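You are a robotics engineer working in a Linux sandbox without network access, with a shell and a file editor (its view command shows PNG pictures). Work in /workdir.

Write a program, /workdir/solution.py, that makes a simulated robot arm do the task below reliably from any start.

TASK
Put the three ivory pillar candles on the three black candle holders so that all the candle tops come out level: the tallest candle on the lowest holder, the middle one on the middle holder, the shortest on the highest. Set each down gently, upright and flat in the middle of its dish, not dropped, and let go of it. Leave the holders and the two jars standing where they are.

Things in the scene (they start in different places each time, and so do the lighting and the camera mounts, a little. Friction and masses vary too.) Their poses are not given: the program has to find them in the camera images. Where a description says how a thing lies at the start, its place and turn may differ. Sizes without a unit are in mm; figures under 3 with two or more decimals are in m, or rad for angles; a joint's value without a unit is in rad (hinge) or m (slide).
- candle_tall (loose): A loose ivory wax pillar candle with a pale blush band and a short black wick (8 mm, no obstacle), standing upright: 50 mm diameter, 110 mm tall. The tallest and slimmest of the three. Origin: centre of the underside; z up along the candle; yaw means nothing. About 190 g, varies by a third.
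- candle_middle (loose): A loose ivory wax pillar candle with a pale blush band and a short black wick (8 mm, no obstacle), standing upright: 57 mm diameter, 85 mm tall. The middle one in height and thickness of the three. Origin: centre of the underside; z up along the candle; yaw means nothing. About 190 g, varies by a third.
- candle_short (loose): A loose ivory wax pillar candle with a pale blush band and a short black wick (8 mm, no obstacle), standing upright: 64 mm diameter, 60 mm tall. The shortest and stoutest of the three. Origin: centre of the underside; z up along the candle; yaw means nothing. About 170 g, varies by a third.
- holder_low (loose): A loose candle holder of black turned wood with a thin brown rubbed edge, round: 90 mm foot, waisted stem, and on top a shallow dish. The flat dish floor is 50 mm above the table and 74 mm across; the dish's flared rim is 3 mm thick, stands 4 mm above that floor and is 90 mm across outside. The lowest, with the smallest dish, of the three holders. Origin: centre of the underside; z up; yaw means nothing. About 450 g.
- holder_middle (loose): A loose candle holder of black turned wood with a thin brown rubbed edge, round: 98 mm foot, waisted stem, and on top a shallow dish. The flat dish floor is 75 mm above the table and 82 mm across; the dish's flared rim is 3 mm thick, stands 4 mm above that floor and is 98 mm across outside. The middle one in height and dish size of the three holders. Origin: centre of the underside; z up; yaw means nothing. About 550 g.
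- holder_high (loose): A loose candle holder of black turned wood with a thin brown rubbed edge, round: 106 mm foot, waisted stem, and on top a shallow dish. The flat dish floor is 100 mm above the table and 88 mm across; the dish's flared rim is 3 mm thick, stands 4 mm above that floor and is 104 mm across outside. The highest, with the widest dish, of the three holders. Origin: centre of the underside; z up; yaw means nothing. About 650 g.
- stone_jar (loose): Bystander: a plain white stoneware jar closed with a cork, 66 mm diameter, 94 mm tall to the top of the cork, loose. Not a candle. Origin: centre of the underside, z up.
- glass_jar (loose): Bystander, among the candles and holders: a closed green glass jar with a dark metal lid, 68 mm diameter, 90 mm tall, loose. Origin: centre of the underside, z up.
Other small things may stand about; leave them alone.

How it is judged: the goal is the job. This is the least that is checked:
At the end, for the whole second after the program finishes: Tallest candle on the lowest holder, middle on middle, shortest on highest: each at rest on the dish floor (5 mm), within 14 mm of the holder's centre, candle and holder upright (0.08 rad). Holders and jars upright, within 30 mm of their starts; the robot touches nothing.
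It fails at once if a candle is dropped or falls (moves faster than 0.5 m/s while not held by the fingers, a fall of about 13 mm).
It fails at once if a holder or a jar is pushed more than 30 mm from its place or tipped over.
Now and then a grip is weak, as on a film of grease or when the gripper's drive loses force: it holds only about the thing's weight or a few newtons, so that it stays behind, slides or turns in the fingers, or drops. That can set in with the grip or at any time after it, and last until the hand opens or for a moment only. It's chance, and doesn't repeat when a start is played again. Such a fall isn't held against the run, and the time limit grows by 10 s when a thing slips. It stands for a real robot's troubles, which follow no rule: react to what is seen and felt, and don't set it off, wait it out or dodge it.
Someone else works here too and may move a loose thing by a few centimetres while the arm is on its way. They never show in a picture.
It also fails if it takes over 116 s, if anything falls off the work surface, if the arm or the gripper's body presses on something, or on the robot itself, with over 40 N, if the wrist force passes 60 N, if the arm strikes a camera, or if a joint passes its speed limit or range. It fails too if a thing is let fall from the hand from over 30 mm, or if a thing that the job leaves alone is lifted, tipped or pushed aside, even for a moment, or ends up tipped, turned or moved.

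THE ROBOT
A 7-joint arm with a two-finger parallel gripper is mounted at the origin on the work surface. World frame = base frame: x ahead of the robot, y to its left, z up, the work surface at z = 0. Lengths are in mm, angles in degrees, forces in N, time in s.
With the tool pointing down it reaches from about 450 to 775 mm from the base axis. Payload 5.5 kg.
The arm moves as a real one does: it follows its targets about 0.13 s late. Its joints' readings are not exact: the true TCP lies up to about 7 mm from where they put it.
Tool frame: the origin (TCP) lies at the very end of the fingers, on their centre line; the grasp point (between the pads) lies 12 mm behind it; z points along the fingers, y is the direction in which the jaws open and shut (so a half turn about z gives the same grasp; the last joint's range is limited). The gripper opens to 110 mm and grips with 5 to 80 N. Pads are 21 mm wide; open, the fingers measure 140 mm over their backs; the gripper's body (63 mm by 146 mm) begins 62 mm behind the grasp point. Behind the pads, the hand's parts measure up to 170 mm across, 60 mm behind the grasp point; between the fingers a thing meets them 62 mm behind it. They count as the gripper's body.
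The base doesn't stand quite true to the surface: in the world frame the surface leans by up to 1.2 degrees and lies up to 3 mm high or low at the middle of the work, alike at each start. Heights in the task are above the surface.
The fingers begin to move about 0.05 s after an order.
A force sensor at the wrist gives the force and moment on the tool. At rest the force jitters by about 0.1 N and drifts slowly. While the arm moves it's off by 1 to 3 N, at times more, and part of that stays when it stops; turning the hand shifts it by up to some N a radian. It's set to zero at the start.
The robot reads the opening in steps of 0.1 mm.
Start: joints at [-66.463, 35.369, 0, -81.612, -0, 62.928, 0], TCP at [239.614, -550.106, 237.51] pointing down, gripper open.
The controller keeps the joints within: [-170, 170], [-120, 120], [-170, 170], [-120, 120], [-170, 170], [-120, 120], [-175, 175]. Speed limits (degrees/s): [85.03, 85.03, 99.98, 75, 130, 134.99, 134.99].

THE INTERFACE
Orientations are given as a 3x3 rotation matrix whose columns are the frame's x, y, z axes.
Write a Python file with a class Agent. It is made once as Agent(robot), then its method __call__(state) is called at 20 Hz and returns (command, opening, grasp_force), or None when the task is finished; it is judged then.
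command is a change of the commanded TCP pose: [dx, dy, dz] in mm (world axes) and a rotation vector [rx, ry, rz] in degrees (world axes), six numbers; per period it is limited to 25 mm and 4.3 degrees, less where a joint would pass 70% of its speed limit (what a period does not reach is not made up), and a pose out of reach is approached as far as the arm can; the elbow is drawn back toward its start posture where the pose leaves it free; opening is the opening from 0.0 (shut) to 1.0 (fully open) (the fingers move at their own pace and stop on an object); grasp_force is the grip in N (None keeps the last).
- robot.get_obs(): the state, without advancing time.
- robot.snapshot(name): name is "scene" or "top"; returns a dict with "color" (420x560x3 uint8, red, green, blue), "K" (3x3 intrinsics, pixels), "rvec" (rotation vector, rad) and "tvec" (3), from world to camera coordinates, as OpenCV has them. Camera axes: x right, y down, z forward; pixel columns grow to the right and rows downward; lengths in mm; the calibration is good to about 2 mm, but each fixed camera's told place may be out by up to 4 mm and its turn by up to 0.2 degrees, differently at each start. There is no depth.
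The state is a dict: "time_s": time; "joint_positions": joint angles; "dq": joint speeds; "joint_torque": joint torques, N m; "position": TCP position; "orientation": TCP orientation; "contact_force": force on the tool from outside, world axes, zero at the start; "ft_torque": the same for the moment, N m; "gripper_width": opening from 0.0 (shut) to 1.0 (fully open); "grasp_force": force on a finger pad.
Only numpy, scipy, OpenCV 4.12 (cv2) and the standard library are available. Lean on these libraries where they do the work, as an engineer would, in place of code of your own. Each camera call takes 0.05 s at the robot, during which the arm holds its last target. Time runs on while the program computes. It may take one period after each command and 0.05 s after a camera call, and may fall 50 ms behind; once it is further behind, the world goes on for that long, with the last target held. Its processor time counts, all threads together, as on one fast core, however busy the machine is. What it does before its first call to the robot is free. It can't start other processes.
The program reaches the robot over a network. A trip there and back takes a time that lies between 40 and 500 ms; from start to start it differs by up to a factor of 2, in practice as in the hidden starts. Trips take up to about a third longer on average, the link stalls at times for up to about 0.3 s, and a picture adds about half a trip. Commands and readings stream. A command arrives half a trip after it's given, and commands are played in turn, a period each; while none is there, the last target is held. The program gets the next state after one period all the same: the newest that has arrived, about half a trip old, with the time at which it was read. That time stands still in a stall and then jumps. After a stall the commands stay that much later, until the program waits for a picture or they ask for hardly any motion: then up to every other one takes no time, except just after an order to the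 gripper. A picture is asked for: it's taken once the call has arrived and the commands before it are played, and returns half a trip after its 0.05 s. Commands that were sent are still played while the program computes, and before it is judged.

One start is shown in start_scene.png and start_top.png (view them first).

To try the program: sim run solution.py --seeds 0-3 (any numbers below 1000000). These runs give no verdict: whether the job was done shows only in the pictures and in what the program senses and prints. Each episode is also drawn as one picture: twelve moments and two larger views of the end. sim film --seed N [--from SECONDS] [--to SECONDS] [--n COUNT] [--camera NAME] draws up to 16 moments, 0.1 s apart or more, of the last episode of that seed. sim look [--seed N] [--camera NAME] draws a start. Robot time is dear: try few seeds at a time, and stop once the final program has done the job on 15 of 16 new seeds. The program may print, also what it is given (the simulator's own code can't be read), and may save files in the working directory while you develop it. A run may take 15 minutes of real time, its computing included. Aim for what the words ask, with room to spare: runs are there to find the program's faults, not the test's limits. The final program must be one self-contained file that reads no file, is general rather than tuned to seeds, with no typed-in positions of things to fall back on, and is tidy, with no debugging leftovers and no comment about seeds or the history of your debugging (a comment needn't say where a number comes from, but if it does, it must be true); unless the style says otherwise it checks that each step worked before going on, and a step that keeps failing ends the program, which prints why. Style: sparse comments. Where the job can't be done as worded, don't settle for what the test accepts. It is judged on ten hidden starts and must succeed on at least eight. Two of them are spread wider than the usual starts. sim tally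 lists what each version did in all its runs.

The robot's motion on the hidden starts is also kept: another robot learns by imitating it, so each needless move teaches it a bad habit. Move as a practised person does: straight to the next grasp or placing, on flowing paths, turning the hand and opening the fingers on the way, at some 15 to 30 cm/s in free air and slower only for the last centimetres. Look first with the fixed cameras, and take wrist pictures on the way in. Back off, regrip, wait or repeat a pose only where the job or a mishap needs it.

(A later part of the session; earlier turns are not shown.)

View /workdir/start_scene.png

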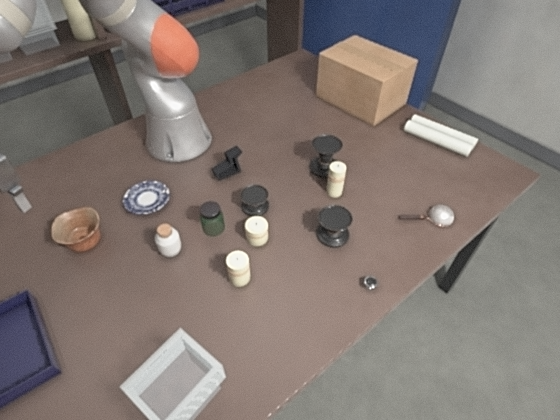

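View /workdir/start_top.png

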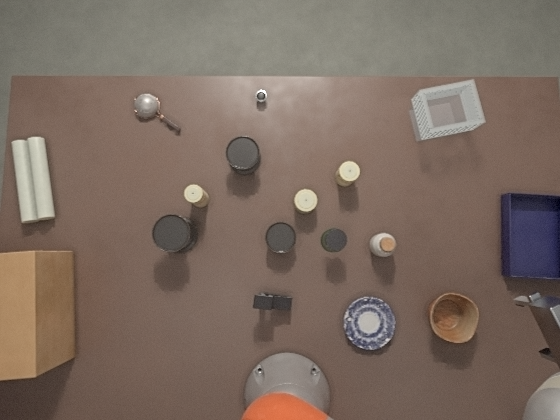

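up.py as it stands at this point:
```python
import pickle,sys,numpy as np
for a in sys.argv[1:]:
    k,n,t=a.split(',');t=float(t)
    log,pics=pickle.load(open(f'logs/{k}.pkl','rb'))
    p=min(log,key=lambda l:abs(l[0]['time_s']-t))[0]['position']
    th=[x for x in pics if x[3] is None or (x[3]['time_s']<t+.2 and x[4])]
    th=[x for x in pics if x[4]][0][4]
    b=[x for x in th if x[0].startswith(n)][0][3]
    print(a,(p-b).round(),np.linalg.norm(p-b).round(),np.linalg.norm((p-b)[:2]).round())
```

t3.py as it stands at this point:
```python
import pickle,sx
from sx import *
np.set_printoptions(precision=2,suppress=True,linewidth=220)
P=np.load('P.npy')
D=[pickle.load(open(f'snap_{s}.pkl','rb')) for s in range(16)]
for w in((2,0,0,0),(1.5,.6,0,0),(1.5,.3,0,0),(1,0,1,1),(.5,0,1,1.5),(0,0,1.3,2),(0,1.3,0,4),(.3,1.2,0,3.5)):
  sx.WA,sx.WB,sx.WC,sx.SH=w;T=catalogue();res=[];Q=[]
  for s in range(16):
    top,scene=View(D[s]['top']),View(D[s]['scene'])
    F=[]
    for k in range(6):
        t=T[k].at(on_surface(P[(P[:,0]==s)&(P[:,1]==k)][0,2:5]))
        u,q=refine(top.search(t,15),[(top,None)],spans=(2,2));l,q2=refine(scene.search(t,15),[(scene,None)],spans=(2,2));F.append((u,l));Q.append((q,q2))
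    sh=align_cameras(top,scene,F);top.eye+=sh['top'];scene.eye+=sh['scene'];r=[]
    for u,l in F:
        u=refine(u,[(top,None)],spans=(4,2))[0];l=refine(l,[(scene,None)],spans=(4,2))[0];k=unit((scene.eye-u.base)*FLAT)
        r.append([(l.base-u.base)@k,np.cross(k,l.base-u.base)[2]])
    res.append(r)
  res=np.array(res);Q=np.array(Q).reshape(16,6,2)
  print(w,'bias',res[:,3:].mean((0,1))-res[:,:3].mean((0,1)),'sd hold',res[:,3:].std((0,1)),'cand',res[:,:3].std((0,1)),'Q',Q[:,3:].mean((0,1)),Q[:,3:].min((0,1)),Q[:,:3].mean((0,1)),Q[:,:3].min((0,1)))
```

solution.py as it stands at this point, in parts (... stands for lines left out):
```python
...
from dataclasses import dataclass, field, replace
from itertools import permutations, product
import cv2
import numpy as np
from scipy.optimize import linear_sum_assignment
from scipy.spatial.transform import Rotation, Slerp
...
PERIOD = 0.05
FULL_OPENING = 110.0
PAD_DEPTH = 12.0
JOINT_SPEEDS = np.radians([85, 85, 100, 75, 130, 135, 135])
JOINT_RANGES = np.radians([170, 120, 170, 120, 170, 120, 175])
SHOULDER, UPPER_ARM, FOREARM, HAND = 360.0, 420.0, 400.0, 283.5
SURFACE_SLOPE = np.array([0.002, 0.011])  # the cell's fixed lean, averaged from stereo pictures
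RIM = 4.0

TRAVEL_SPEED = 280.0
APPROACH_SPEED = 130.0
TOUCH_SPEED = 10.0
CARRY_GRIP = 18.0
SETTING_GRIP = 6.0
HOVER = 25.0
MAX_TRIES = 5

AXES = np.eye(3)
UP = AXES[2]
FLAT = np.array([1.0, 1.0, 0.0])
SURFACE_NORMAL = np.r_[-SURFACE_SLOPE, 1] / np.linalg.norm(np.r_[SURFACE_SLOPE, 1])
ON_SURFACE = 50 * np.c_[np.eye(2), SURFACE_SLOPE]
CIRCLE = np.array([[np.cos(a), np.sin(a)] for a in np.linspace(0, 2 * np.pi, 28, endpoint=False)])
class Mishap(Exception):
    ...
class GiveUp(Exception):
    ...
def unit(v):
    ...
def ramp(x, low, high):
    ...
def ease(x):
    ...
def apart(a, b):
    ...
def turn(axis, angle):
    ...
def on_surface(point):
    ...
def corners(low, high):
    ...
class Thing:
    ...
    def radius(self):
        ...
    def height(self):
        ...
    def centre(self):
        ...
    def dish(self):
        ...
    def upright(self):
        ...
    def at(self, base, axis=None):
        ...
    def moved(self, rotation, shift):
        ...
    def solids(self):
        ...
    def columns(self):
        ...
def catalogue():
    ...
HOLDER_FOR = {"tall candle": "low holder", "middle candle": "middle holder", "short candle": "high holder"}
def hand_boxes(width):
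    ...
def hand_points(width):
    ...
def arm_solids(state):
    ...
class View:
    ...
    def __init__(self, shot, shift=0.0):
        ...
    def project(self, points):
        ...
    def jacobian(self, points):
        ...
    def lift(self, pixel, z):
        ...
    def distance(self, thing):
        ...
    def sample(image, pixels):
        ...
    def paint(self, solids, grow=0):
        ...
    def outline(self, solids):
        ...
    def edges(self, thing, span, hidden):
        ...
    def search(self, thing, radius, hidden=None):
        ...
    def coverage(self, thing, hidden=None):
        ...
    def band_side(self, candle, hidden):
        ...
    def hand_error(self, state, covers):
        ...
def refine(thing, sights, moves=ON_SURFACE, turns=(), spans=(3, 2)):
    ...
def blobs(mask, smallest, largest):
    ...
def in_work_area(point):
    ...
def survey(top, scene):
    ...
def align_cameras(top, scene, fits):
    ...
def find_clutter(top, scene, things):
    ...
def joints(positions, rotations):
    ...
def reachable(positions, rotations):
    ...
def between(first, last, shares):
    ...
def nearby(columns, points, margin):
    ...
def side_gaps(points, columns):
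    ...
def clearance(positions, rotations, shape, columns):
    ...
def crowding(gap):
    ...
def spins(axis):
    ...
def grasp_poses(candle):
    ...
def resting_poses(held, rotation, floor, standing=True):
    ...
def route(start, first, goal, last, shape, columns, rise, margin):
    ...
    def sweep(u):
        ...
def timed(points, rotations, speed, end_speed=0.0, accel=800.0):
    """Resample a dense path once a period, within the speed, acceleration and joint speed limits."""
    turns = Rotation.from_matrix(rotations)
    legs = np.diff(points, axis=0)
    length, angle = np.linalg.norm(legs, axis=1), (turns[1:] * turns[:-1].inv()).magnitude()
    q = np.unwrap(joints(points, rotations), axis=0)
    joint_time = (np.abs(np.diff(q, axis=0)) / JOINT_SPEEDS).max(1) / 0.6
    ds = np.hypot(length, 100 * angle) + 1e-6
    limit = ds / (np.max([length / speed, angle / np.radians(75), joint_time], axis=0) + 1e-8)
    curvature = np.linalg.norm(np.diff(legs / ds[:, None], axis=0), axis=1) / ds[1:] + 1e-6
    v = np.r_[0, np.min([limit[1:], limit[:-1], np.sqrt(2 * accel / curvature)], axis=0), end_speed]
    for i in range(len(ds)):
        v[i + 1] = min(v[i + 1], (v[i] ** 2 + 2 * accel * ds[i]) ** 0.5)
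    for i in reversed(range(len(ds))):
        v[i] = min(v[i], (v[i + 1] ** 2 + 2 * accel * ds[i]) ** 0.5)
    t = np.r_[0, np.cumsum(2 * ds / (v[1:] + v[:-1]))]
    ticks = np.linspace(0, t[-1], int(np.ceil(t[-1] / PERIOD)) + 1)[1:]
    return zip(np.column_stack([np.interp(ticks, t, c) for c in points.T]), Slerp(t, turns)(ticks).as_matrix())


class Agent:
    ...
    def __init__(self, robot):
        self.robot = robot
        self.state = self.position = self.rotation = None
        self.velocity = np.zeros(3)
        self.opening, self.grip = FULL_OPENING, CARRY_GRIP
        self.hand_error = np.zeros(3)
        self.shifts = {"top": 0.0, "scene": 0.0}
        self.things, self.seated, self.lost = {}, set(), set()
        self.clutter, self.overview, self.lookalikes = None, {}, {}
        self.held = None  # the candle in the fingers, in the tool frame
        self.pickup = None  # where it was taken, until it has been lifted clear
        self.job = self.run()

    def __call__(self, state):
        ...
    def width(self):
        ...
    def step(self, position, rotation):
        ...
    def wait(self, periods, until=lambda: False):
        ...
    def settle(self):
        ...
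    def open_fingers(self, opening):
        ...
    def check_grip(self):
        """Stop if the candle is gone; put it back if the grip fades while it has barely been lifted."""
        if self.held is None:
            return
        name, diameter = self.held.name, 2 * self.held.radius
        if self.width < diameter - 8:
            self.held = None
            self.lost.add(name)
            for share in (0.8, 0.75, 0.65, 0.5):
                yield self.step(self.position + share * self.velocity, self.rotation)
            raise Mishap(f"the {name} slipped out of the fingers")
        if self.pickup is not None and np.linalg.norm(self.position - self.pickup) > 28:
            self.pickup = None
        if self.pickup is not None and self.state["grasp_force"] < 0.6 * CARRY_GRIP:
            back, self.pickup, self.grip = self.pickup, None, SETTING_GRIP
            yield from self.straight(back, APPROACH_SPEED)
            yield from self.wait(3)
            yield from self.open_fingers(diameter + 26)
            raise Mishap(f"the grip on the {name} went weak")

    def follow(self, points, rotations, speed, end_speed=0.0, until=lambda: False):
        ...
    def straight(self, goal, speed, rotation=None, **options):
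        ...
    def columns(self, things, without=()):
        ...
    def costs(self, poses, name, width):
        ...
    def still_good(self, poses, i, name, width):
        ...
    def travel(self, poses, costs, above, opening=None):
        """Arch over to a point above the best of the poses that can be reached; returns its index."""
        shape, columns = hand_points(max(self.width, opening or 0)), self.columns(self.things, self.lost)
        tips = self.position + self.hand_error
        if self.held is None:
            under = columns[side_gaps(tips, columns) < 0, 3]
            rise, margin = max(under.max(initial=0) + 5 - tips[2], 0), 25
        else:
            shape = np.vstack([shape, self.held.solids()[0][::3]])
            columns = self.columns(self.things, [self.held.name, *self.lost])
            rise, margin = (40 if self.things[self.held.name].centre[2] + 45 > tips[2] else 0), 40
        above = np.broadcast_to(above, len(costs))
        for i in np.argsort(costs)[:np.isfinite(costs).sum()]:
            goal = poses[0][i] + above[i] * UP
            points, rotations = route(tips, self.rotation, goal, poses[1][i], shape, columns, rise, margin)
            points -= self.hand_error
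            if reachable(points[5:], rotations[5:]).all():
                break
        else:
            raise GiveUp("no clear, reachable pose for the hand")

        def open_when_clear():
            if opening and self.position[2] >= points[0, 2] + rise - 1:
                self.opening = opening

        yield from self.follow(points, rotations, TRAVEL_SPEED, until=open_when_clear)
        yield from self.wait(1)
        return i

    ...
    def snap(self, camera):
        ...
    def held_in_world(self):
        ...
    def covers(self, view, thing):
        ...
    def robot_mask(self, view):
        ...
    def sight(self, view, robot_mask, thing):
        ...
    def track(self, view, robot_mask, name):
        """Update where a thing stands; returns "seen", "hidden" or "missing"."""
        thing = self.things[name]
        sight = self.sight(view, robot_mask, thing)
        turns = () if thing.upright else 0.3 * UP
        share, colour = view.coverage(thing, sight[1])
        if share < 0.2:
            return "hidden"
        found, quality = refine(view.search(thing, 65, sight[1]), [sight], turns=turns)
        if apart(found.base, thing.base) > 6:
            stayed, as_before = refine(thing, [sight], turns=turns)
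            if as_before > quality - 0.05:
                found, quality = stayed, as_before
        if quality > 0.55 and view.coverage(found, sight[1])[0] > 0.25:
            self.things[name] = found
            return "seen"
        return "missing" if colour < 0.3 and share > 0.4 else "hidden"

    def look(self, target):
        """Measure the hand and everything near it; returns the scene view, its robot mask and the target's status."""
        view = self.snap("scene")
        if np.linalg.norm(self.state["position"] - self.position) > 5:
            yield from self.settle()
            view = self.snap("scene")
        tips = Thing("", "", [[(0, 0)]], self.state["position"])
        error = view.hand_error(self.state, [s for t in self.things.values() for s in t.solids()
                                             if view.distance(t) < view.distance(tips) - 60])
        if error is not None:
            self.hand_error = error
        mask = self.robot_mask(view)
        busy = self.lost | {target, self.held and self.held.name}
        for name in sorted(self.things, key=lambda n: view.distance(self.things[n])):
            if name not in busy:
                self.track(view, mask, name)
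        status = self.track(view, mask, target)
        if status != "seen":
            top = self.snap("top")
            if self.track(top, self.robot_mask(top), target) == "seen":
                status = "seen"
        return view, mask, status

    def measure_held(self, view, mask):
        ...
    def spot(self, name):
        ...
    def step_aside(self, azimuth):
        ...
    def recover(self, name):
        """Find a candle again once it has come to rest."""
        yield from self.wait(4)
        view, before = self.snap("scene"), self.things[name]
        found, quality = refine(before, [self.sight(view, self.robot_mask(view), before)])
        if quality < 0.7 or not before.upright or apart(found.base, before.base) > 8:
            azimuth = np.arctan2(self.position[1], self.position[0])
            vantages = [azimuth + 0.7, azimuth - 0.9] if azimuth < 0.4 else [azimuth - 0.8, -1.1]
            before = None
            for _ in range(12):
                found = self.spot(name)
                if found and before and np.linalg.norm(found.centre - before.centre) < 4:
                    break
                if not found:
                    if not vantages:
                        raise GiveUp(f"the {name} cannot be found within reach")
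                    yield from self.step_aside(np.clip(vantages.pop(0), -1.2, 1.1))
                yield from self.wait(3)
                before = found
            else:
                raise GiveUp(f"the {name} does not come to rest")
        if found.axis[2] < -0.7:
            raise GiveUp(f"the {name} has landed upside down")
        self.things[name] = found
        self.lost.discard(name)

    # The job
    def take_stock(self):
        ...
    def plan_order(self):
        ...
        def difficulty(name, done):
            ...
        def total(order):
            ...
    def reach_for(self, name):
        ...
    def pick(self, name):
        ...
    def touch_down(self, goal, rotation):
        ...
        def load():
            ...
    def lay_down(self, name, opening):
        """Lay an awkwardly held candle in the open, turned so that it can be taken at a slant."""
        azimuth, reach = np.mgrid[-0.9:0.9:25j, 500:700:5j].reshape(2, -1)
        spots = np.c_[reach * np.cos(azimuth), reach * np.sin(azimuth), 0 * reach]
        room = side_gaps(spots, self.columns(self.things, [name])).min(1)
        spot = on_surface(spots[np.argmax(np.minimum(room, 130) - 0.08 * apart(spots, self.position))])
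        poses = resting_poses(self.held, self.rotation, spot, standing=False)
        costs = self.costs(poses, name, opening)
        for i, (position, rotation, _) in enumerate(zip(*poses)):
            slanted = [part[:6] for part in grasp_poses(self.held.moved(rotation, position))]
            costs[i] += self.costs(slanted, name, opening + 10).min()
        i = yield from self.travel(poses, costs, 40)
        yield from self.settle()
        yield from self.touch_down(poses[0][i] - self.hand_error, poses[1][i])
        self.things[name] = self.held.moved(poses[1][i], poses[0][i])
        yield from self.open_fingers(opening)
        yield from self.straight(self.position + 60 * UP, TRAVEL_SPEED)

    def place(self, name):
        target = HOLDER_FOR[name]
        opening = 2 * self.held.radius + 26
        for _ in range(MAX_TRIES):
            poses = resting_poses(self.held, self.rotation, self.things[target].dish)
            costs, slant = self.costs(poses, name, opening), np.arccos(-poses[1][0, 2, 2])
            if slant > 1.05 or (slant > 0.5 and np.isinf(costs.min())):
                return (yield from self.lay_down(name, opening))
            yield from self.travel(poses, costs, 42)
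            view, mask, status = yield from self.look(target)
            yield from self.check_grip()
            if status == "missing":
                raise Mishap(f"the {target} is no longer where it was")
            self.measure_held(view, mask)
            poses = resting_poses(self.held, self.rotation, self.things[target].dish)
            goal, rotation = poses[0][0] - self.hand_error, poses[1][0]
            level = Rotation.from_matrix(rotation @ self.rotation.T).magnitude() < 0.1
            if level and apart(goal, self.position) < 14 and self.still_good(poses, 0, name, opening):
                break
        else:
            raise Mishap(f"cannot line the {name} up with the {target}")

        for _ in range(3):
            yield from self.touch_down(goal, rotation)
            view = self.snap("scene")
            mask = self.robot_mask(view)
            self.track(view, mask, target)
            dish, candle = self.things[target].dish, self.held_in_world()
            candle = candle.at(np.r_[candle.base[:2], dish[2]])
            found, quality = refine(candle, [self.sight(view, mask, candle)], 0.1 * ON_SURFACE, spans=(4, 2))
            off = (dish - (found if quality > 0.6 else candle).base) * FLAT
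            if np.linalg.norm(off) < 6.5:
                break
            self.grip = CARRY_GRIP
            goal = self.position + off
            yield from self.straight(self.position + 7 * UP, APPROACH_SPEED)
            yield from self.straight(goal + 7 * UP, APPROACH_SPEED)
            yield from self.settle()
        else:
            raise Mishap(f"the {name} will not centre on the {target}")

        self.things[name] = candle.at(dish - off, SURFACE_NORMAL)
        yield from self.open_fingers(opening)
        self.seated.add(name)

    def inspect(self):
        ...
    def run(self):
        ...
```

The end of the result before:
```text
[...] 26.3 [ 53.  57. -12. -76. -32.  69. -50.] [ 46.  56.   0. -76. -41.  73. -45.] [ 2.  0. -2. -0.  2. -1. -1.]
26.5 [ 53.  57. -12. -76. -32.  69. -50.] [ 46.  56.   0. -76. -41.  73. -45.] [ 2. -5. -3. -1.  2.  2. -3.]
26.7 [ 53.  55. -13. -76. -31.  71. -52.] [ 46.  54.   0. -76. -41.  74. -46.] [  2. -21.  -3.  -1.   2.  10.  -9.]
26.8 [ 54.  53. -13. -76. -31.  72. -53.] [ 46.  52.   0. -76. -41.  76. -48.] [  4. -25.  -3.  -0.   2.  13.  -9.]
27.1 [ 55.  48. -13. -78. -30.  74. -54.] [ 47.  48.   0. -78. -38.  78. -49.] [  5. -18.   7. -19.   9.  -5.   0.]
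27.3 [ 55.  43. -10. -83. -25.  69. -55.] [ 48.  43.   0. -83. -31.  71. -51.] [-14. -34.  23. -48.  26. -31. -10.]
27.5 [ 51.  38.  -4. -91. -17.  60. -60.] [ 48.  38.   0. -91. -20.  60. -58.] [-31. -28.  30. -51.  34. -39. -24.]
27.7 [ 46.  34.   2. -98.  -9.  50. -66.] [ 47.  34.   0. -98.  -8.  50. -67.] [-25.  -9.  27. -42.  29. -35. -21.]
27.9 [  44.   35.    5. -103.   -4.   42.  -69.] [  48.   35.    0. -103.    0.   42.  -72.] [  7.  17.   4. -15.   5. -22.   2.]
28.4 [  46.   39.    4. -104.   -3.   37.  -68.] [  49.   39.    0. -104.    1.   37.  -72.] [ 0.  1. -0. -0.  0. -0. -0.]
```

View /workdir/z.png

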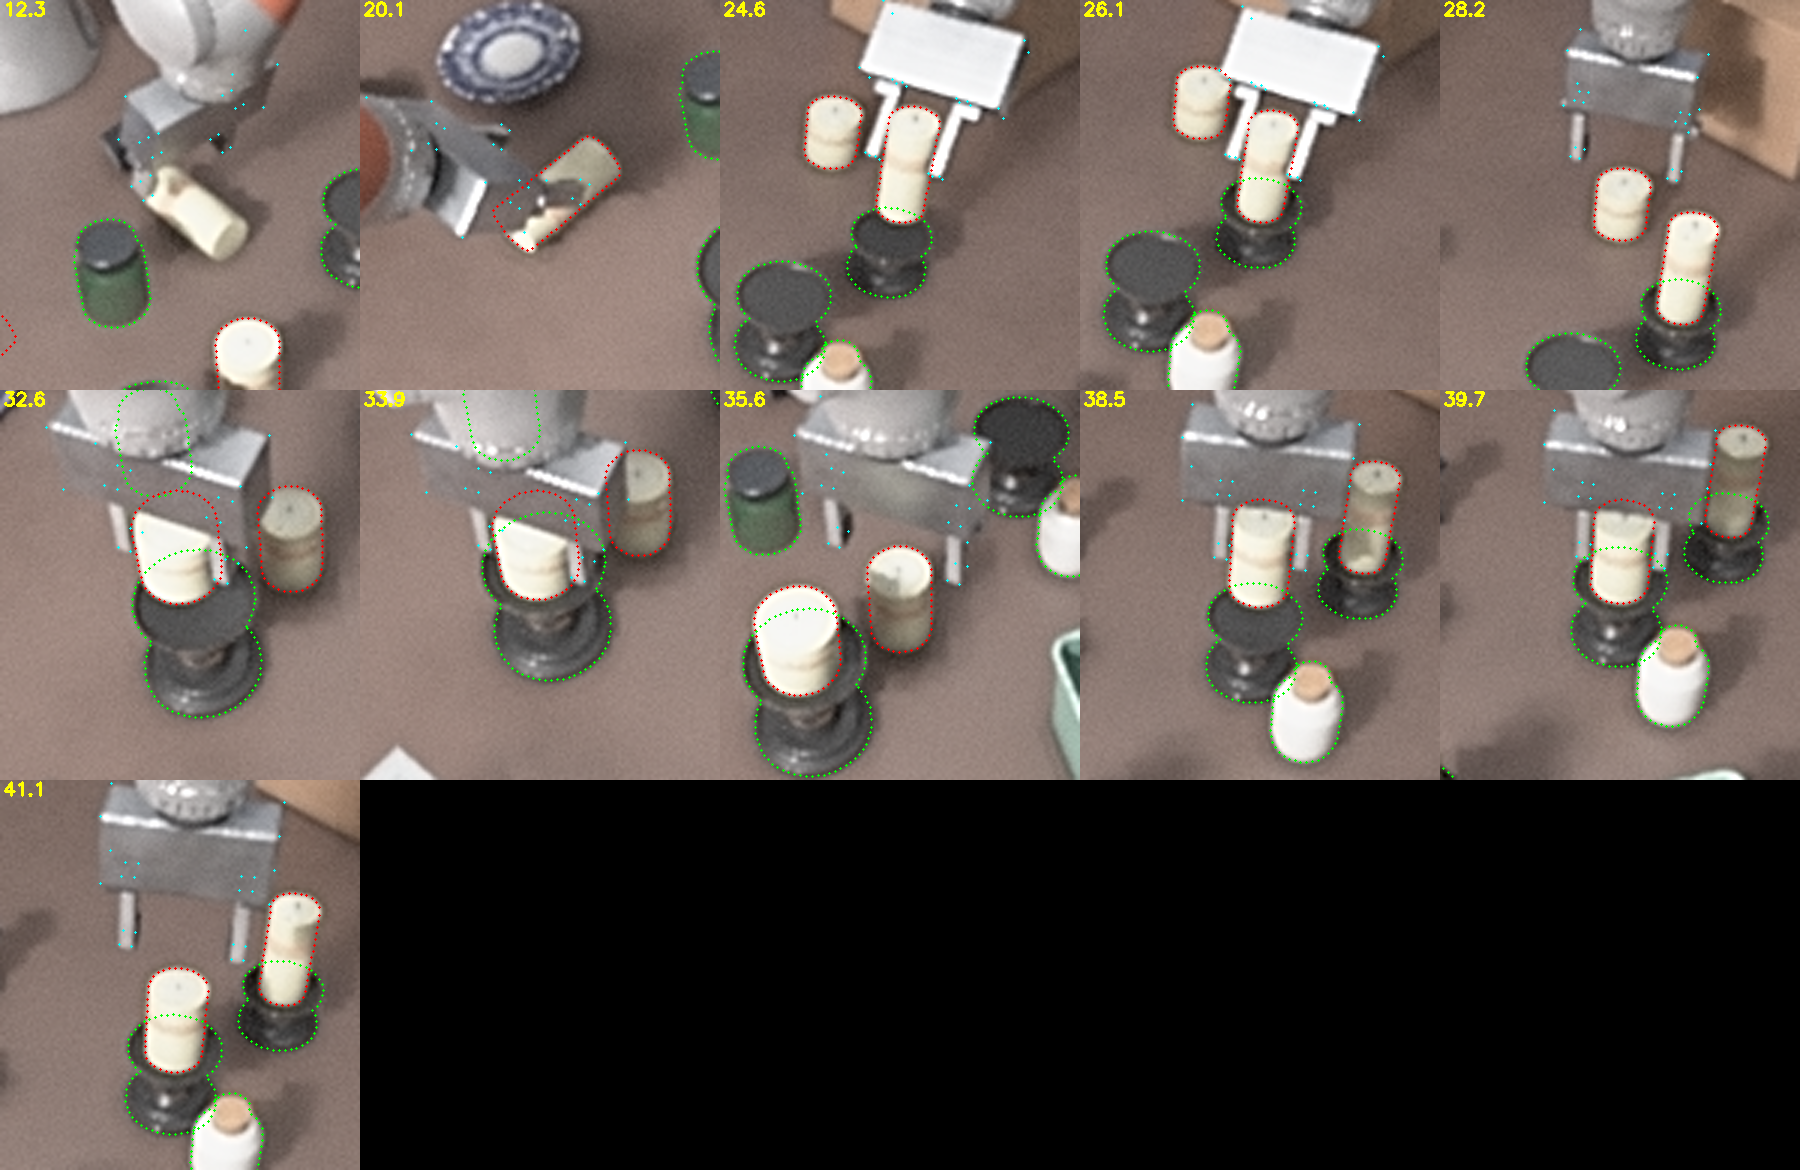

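```bash
cd /workdir; python3 - <<'E'
s=open('solution.py').read()
def rep(a,b):
    global s
    assert s.count(a)==1,a
    s=s.replace(a,b)
def span(a,b,new):
    global s
    i=s.index(a);j=s.index(b,i);s=s[:i]+new+s[j:]
rep('''    joint_time = (np.abs(np.diff(q, axis=0)) / JOINT_SPEEDS).max(1) / 0.6
''','''    allowed = 0.6 if rotations[:, 2, 2].max() < -0.98 else 0.45  # the elbow strays when the hand slants
    joint_time = (np.abs(np.diff(q, axis=0)) / JOINT_SPEEDS).max(1) / allowed
''')
rep('''        if np.linalg.norm(self.state["position"] - self.position) > 5:
''','''        if np.linalg.norm((self.state["position"] - self.position) / [2, 2, 5]) > 1:
''')
rep('''            self.held = None
            self.lost.add(name)
            for share in (0.8, 0.75, 0.65, 0.5):
                yield self.step(self.position + share * self.velocity, self.rotation)
''','''            self.held, self.opening = None, diameter + 36
            self.lost.add(name)
            height = self.state["position"][2]
            for share in (0.8, 0.75, 0.65, 0.5):
                ahead = self.position + share * self.velocity
                ahead[2] = max(ahead[2], min(height, self.position[2] + 12))
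                yield self.step(ahead, self.rotation)
''')
rep("ahead = self.position + share * self.velocity\n","ahead = self.position + share * drift\n")
rep('''            height = self.state["position"][2]
            for share in (0.8, 0.75, 0.65, 0.5):''','''            height, drift = self.state["position"][2], self.velocity
            for share in (0.8, 0.6, 0.4, 0.2):''')
rep("(40 if self.things[self.held.name].centre[2] + 45 > tips[2] else 0), 40","(0 if self.pickup is None else 40), 40")
rep('''            yield from self.travel(poses, costs, 42)
''','''            # Pause with the fingertips just above where the candle's top will be, in case it has dropped there.
            top = self.things[target].dish[2] + self.held.height
            yield from self.travel(poses, costs, max(top + 6 - poses[0][0, 2], 35))
''')
rep("i = yield from self.travel(poses, costs, 40)","i = yield from self.travel(poses, costs, 2 * self.held.radius)")
rep('''        view, before = self.snap("scene"), self.things[name]
        found, quality = refine(before, [self.sight(view, self.robot_mask(view), before)])
        if quality < 0.7 or not before.upright or apart(found.base, before.base) > 8:
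''','''        view, dish = self.snap("scene"), self.things[HOLDER_FOR[name]].dish
        mask = self.robot_mask(view)
        for guess in (self.things[name], self.things[name].at(dish, SURFACE_NORMAL)):
            sight = self.sight(view, mask, guess)
            found, quality = refine(guess, [sight], spans=(4, 2))
            if quality > 0.7 and guess.upright and view.coverage(found, sight[1])[0] > 0.6:
                break
        else:
''')
rep('''        self.things[name] = found
        self.lost.discard(name)
''','''        self.things[name] = found
        self.lost.discard(name)
        if found.upright and np.linalg.norm(found.base - dish) < CENTRED:
            self.seated.add(name)
''')
rep("np.linalg.norm(off) < 6.5","np.linalg.norm(off) < CENTRED")
rep("MAX_TRIES = 5","CENTRED = 6.5\nMAX_TRIES = 5")
rep('''                if self.held is None:
                    yield from self.pick(name)
                yield from self.place(name)
''','''                if name not in self.seated:
                    if self.held is None:
                        yield from self.pick(name)
                    yield from self.place(name)
''')
open('solution.py','w').write(s)
E
cat > t4.py <<'E'
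import pickle,sys,time
from solution import *
import solution
np.set_printoptions(precision=1,suppress=True,linewidth=200)
rng=np.random.default_rng(0);out=[];H=[]
for k in sys.argv[1:]:
  log,pics=pickle.load(open(f'logs/{k}.pkl','rb'))
  for (n,sh,shf,st,th0,h0,_),(_,_,_,_,th,h,e) in zip(pics,pics[1:]):
    if n!='scene' or not th0 or st['gripper_width']<.1: continue
    holding=st['grasp_force']>1
    if holding and (st['grasp_force']<10 or h is None): continue
    a=Agent(None);a.state=st;a.hand_error=e;a.things={t[0]:Thing(*t) for t in th};a.held=Thing(*h) if holding else None
    v=View(sh,shf);m=a.robot_mask(v)
    near=min((t for t in a.things.values() if t.kind==('holder' if holding else 'candle')),key=lambda t:apart(t.base,st['position']))
    if apart(near.base,st['position'])>30: continue
    for _ in range(4):
        g=rng.uniform(0,7);d=rng.uniform(15,40)*np.array([np.cos(g),np.sin(g),0])
        a.things[near.name]=near.at(near.base+d);r=a.track(v,m,near.name);er=apart(a.things[near.name].base,near.base);out.append(er)
        if er>3: print(k,st['time_s'],near.name,r,d,er)
    a.things[near.name]=near
    if holding:
      true=a.held;pads=-12*UP*-1*-1
      for sl,an in((5,0),(10,0),(18,0),(30,0),(0,.25),(0,-.25),(10,.6),(10,-.6)):
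        sw=turn(AXES[1],an);a.held=true.moved(sw,pads-sw@pads-sl*UP);a.measure_held(v,m)
        H.append([*(a.held.base-true.base),np.degrees(np.arccos(min(1,a.held.axis@true.axis)))])
print(len(out),np.percentile(out,[50,90,100]))
H=np.abs(np.array(H).reshape(-1,8,4));print(np.c_[np.median(H,0),np.percentile(H,90,0),H.max(0)])
E
OMP_NUM_THREADS=1 python3 t4.py 1 2 3 4 5 6 10
cat > t5.py <<'E'
import pickle,solution
from solution import *
L=linear_sum_assignment
def spy(c):
    I,J=L(c);b=c[I,J].sum();m=[]
    for i,j in zip(I[:6],J):
        d=c.copy();d[i,j]=9;m.append(d[L(d)].sum()-b)
    print(np.round(m,2),np.round(-c[I,J],2));return I,J
solution.linear_sum_assignment=spy
for s in range(16):
    d=pickle.load(open(f'snap_{s}.pkl','rb'));survey(View(d['top']),View(d['scene']))
E
python3 t5.py
```

```text
1 7.4667 middle holder seen [-30.2 -23.6   0. ] 3.489792214661897
1 7.4667 middle holder seen [  7.5 -17.9   0. ] 3.122002733847283
10 12.4917 low holder seen [10.4 27.8  0. ] 7.770083177909397
224 [0.3 0.8 7.8]
[[ 0.4  0.4  1.3  0.   0.7  0.8  1.8  0.   0.7  1.   1.9  0. ]
 [ 0.8  0.5  3.   0.   1.3  1.   3.6  0.   1.5  1.1  5.1  0. ]
 [ 0.5  0.5  1.6  0.   1.2  0.9  7.2  0.   1.9  1.3 17.1  0. ]
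 [ 0.8  0.4  1.8  0.   1.   0.6  2.1  0.   1.1  0.9  2.2  0. ]
 [10.8  0.4  2.3 14.3 18.5  1.1 11.1 14.3 19.8  1.8 18.  14.3]
 [ 8.8  0.5  2.5 14.3 17.2  1.2  8.5 14.3 17.9  2.  11.2 14.3]
 [ 1.2  0.5  3.6  7.  17.1  0.8  9.4 34.4 28.6  1.  16.8 34.4]
 [ 5.8  0.6  4.2  9.7 29.7  1.5 15.1 34.4 41.6  1.7 29.  34.4]]
[0.29 0.25 0.25 0.43 0.32 0.29] [0.8  0.81 0.77 0.77 0.75 0.72 0.79 0.76]
[0.3  0.3  0.3  0.21 0.25 0.32] [0.78 0.81 0.91 0.71 0.74 0.76 0.74 0.74]
[0.3  0.3  0.33 0.34 0.4  0.35] [0.86 0.84 0.85 0.71 0.79 0.7  0.76 0.66]
[0.27 0.33 0.39 0.6  0.55 0.55] [0.81 0.85 0.93 0.72 0.78 0.72 0.7  0.76]
[0.32 0.32 0.35 0.52 0.52 0.55] [0.83 0.79 0.86 0.74 0.78 0.72 0.72 0.73]
[0.34 0.34 0.34 0.2  0.5  0.56] [0.83 0.84 0.95 0.74 0.79 0.75 0.81 0.78]
[0.32 0.28 0.28 0.55 0.48 0.48] [0.78 0.89 0.81 0.7  0.77 0.65 0.69 0.67]
[0.24 0.16 0.16 0.5  0.5  0.53] [0.77 0.74 0.83 0.72 0.71 0.7  0.76 0.73]
[0.31 0.31 0.36 0.62 0.6  0.6 ] [0.86 0.84 0.89 0.74 0.75 0.74 0.68 0.72]
[0.32 0.31 0.31 0.46 0.46 0.58] [0.77 0.87 0.88 0.73 0.74 0.8  0.79 0.75]
[0.34 0.3  0.3  0.28 0.28 0.23] [0.83 0.9  0.83 0.7  0.73 0.69 0.71 0.71]
[0.31 0.19 0.19 0.45 0.45 0.48] [0.85 0.76 0.85 0.74 0.75 0.75 0.8  0.74]
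[0.31 0.22 0.22 0.2  0.54 0.54] [0.87 0.81 0.89 0.7  0.77 0.79 0.8  0.72]
[0.37 0.29 0.29 0.49 0.46 0.46] [0.87 0.82 0.89 0.71 0.77 0.75 0.7  0.73]
[0.36 0.32 0.32 0.21 0.45 0.5 ] [0.85 0.83 0.86 0.73 0.71 0.69 0.75 0.61]
[0.39 0.34 0.32 0.51 0.49 0.49] [0.81 0.97 0.83 0.73 0.76 0.75 0.77 0.74]
```

```bash
cd /workdir; cat > t6.py <<'E'
import pickle,sys,time
from solution import *
np.set_printoptions(precision=2,suppress=True,linewidth=200)
def stray(v,t,hid):
    m=v.paint(t.solids(),1);ring=v.paint(t.solids(),7)>(m|hid)
    return v.evidence['candle'][ring].sum()/max((m>hid).sum(),1)
for k in sys.argv[1:]:
  log,pics=pickle.load(open(f'logs/{k}.pkl','rb'))
  for (n,sh,shf,st,th0,h0,_),(_,_,_,_,th,h,e) in zip(pics,pics[1:]):
    if n!='scene' or st['grasp_force']<10 or h is None: continue
    a=Agent(None);a.state=st;a.hand_error=e;a.things={t[0]:Thing(*t) for t in th};a.held=Thing(*h)
    v=View(sh,shf);m=a.robot_mask(v);R=st['orientation'];jaw=R[:,1];true=a.held_in_world();sight=[a.sight(v,m,true)];pads=st['position']+e-12*R[:,2]
    moves=[2*R[:,0],1.5*jaw,5*UP];row=[]
    for an in(0,.15,-.15,.3,-.3,.6,-.6,1.,-1.):
        sw=turn(jaw,an);best=-1
        for sl in(-12,0,12,24):
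            f,q=refine(true.moved(sw,pads-sw@pads-sl*UP),sight,moves,spans=(4,2));best=max(best,q-stray(v,f,sight[0][1]))
        row.append(best)
    print(k,h[0][:5],'%.2f'%row[0],np.array(row[1:])-row[0], 'endon %.1f'%abs(jaw@unit((v.eye-pads)*FLAT)))
E
OMP_NUM_THREADS=1 python3 t6.py 1 2 3 4 5 6 10
```

```text
1 middl 0.82 [-0.01 -0.08  0.01 -0.19 -0.34 -0.25 -0.45 -0.31] endon 0.4
1 short 0.83 [ 0.   -0.09 -0.04 -0.13 -0.19 -0.14 -0.27 -0.21] endon 0.5
1 tall  0.83 [-0.25 -0.39 -0.46 -0.54 -0.75 -0.63 -0.77 -0.67] endon 0.7
2 middl 0.93 [-0.03 -0.09 -0.33 -0.25 -0.57 -0.42 -0.61 -0.52] endon 0.7
2 tall  0.91 [ 0.06  0.01 -0.07  0.01 -0.66 -0.11 -0.57 -0.27] endon 0.1
2 short 0.97 [-0.03 -0.01 -0.13 -0.1  -0.25 -0.26 -0.22 -0.35] endon 0.3
3 tall  0.87 [ 0.   -0.   -0.12 -0.1  -0.58 -0.13 -0.77 -0.19] endon 0.1
3 short 0.98 [-0.01 -0.06 -0.18 -0.13 -0.31 -0.28 -0.4  -0.38] endon 0.5
3 middl 0.86 [-0.01 -0.01 -0.03 -0.05 -0.32 -0.21 -0.28 -0.16] endon 0.1
4 middl 0.87 [-0.06 -0.22 -0.43 -0.42 -0.62 -0.55 -0.69 -0.63] endon 0.8
4 tall  0.71 [ 0.06 -0.22 -0.1  -0.33 -0.47 -0.42 -0.74 -0.54] endon 0.6
4 short 0.81 [-0.   -0.02  0.02 -0.08 -0.15 -0.17 -0.29 -0.17] endon 0.5
5 tall  0.80 [-0.19 -0.27 -0.43 -0.48 -0.59 -0.57 -0.63 -0.64] endon 0.7
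5 middl 0.81 [ 0.01 -0.04 -0.05 -0.06 -0.2  -0.11 -0.44 -0.18] endon 0.3
5 short 0.82 [-0.04 -0.01 -0.03 -0.08 -0.11 -0.16 -0.25 -0.22] endon 0.3
6 short 0.99 [-0.08 -0.09 -0.28 -0.23 -0.41 -0.33 -0.24 -0.43] endon 0.7
6 tall  0.99 [-0.05 -0.05 -0.29 -0.15 -0.8  -0.49 -0.89 -0.66] endon 0.3
6 middl 0.94 [ 0.02  0.03  0.   -0.06 -0.37 -0.21 -0.37 -0.29] endon 0.2
10 short 0.99 [-0.07 -0.07 -0.27 -0.21 -0.46 -0.33 -0.34 -0.41] endon 0.7
10 tall  0.94 [-0.05  0.   -0.21 -0.11 -0.69 -0.43 -0.8  -0.57] endon 0.3
10 middl 0.94 [-0.   -0.01 -0.04 -0.07 -0.42 -0.24 -0.41 -0.25] endon 0.2
```

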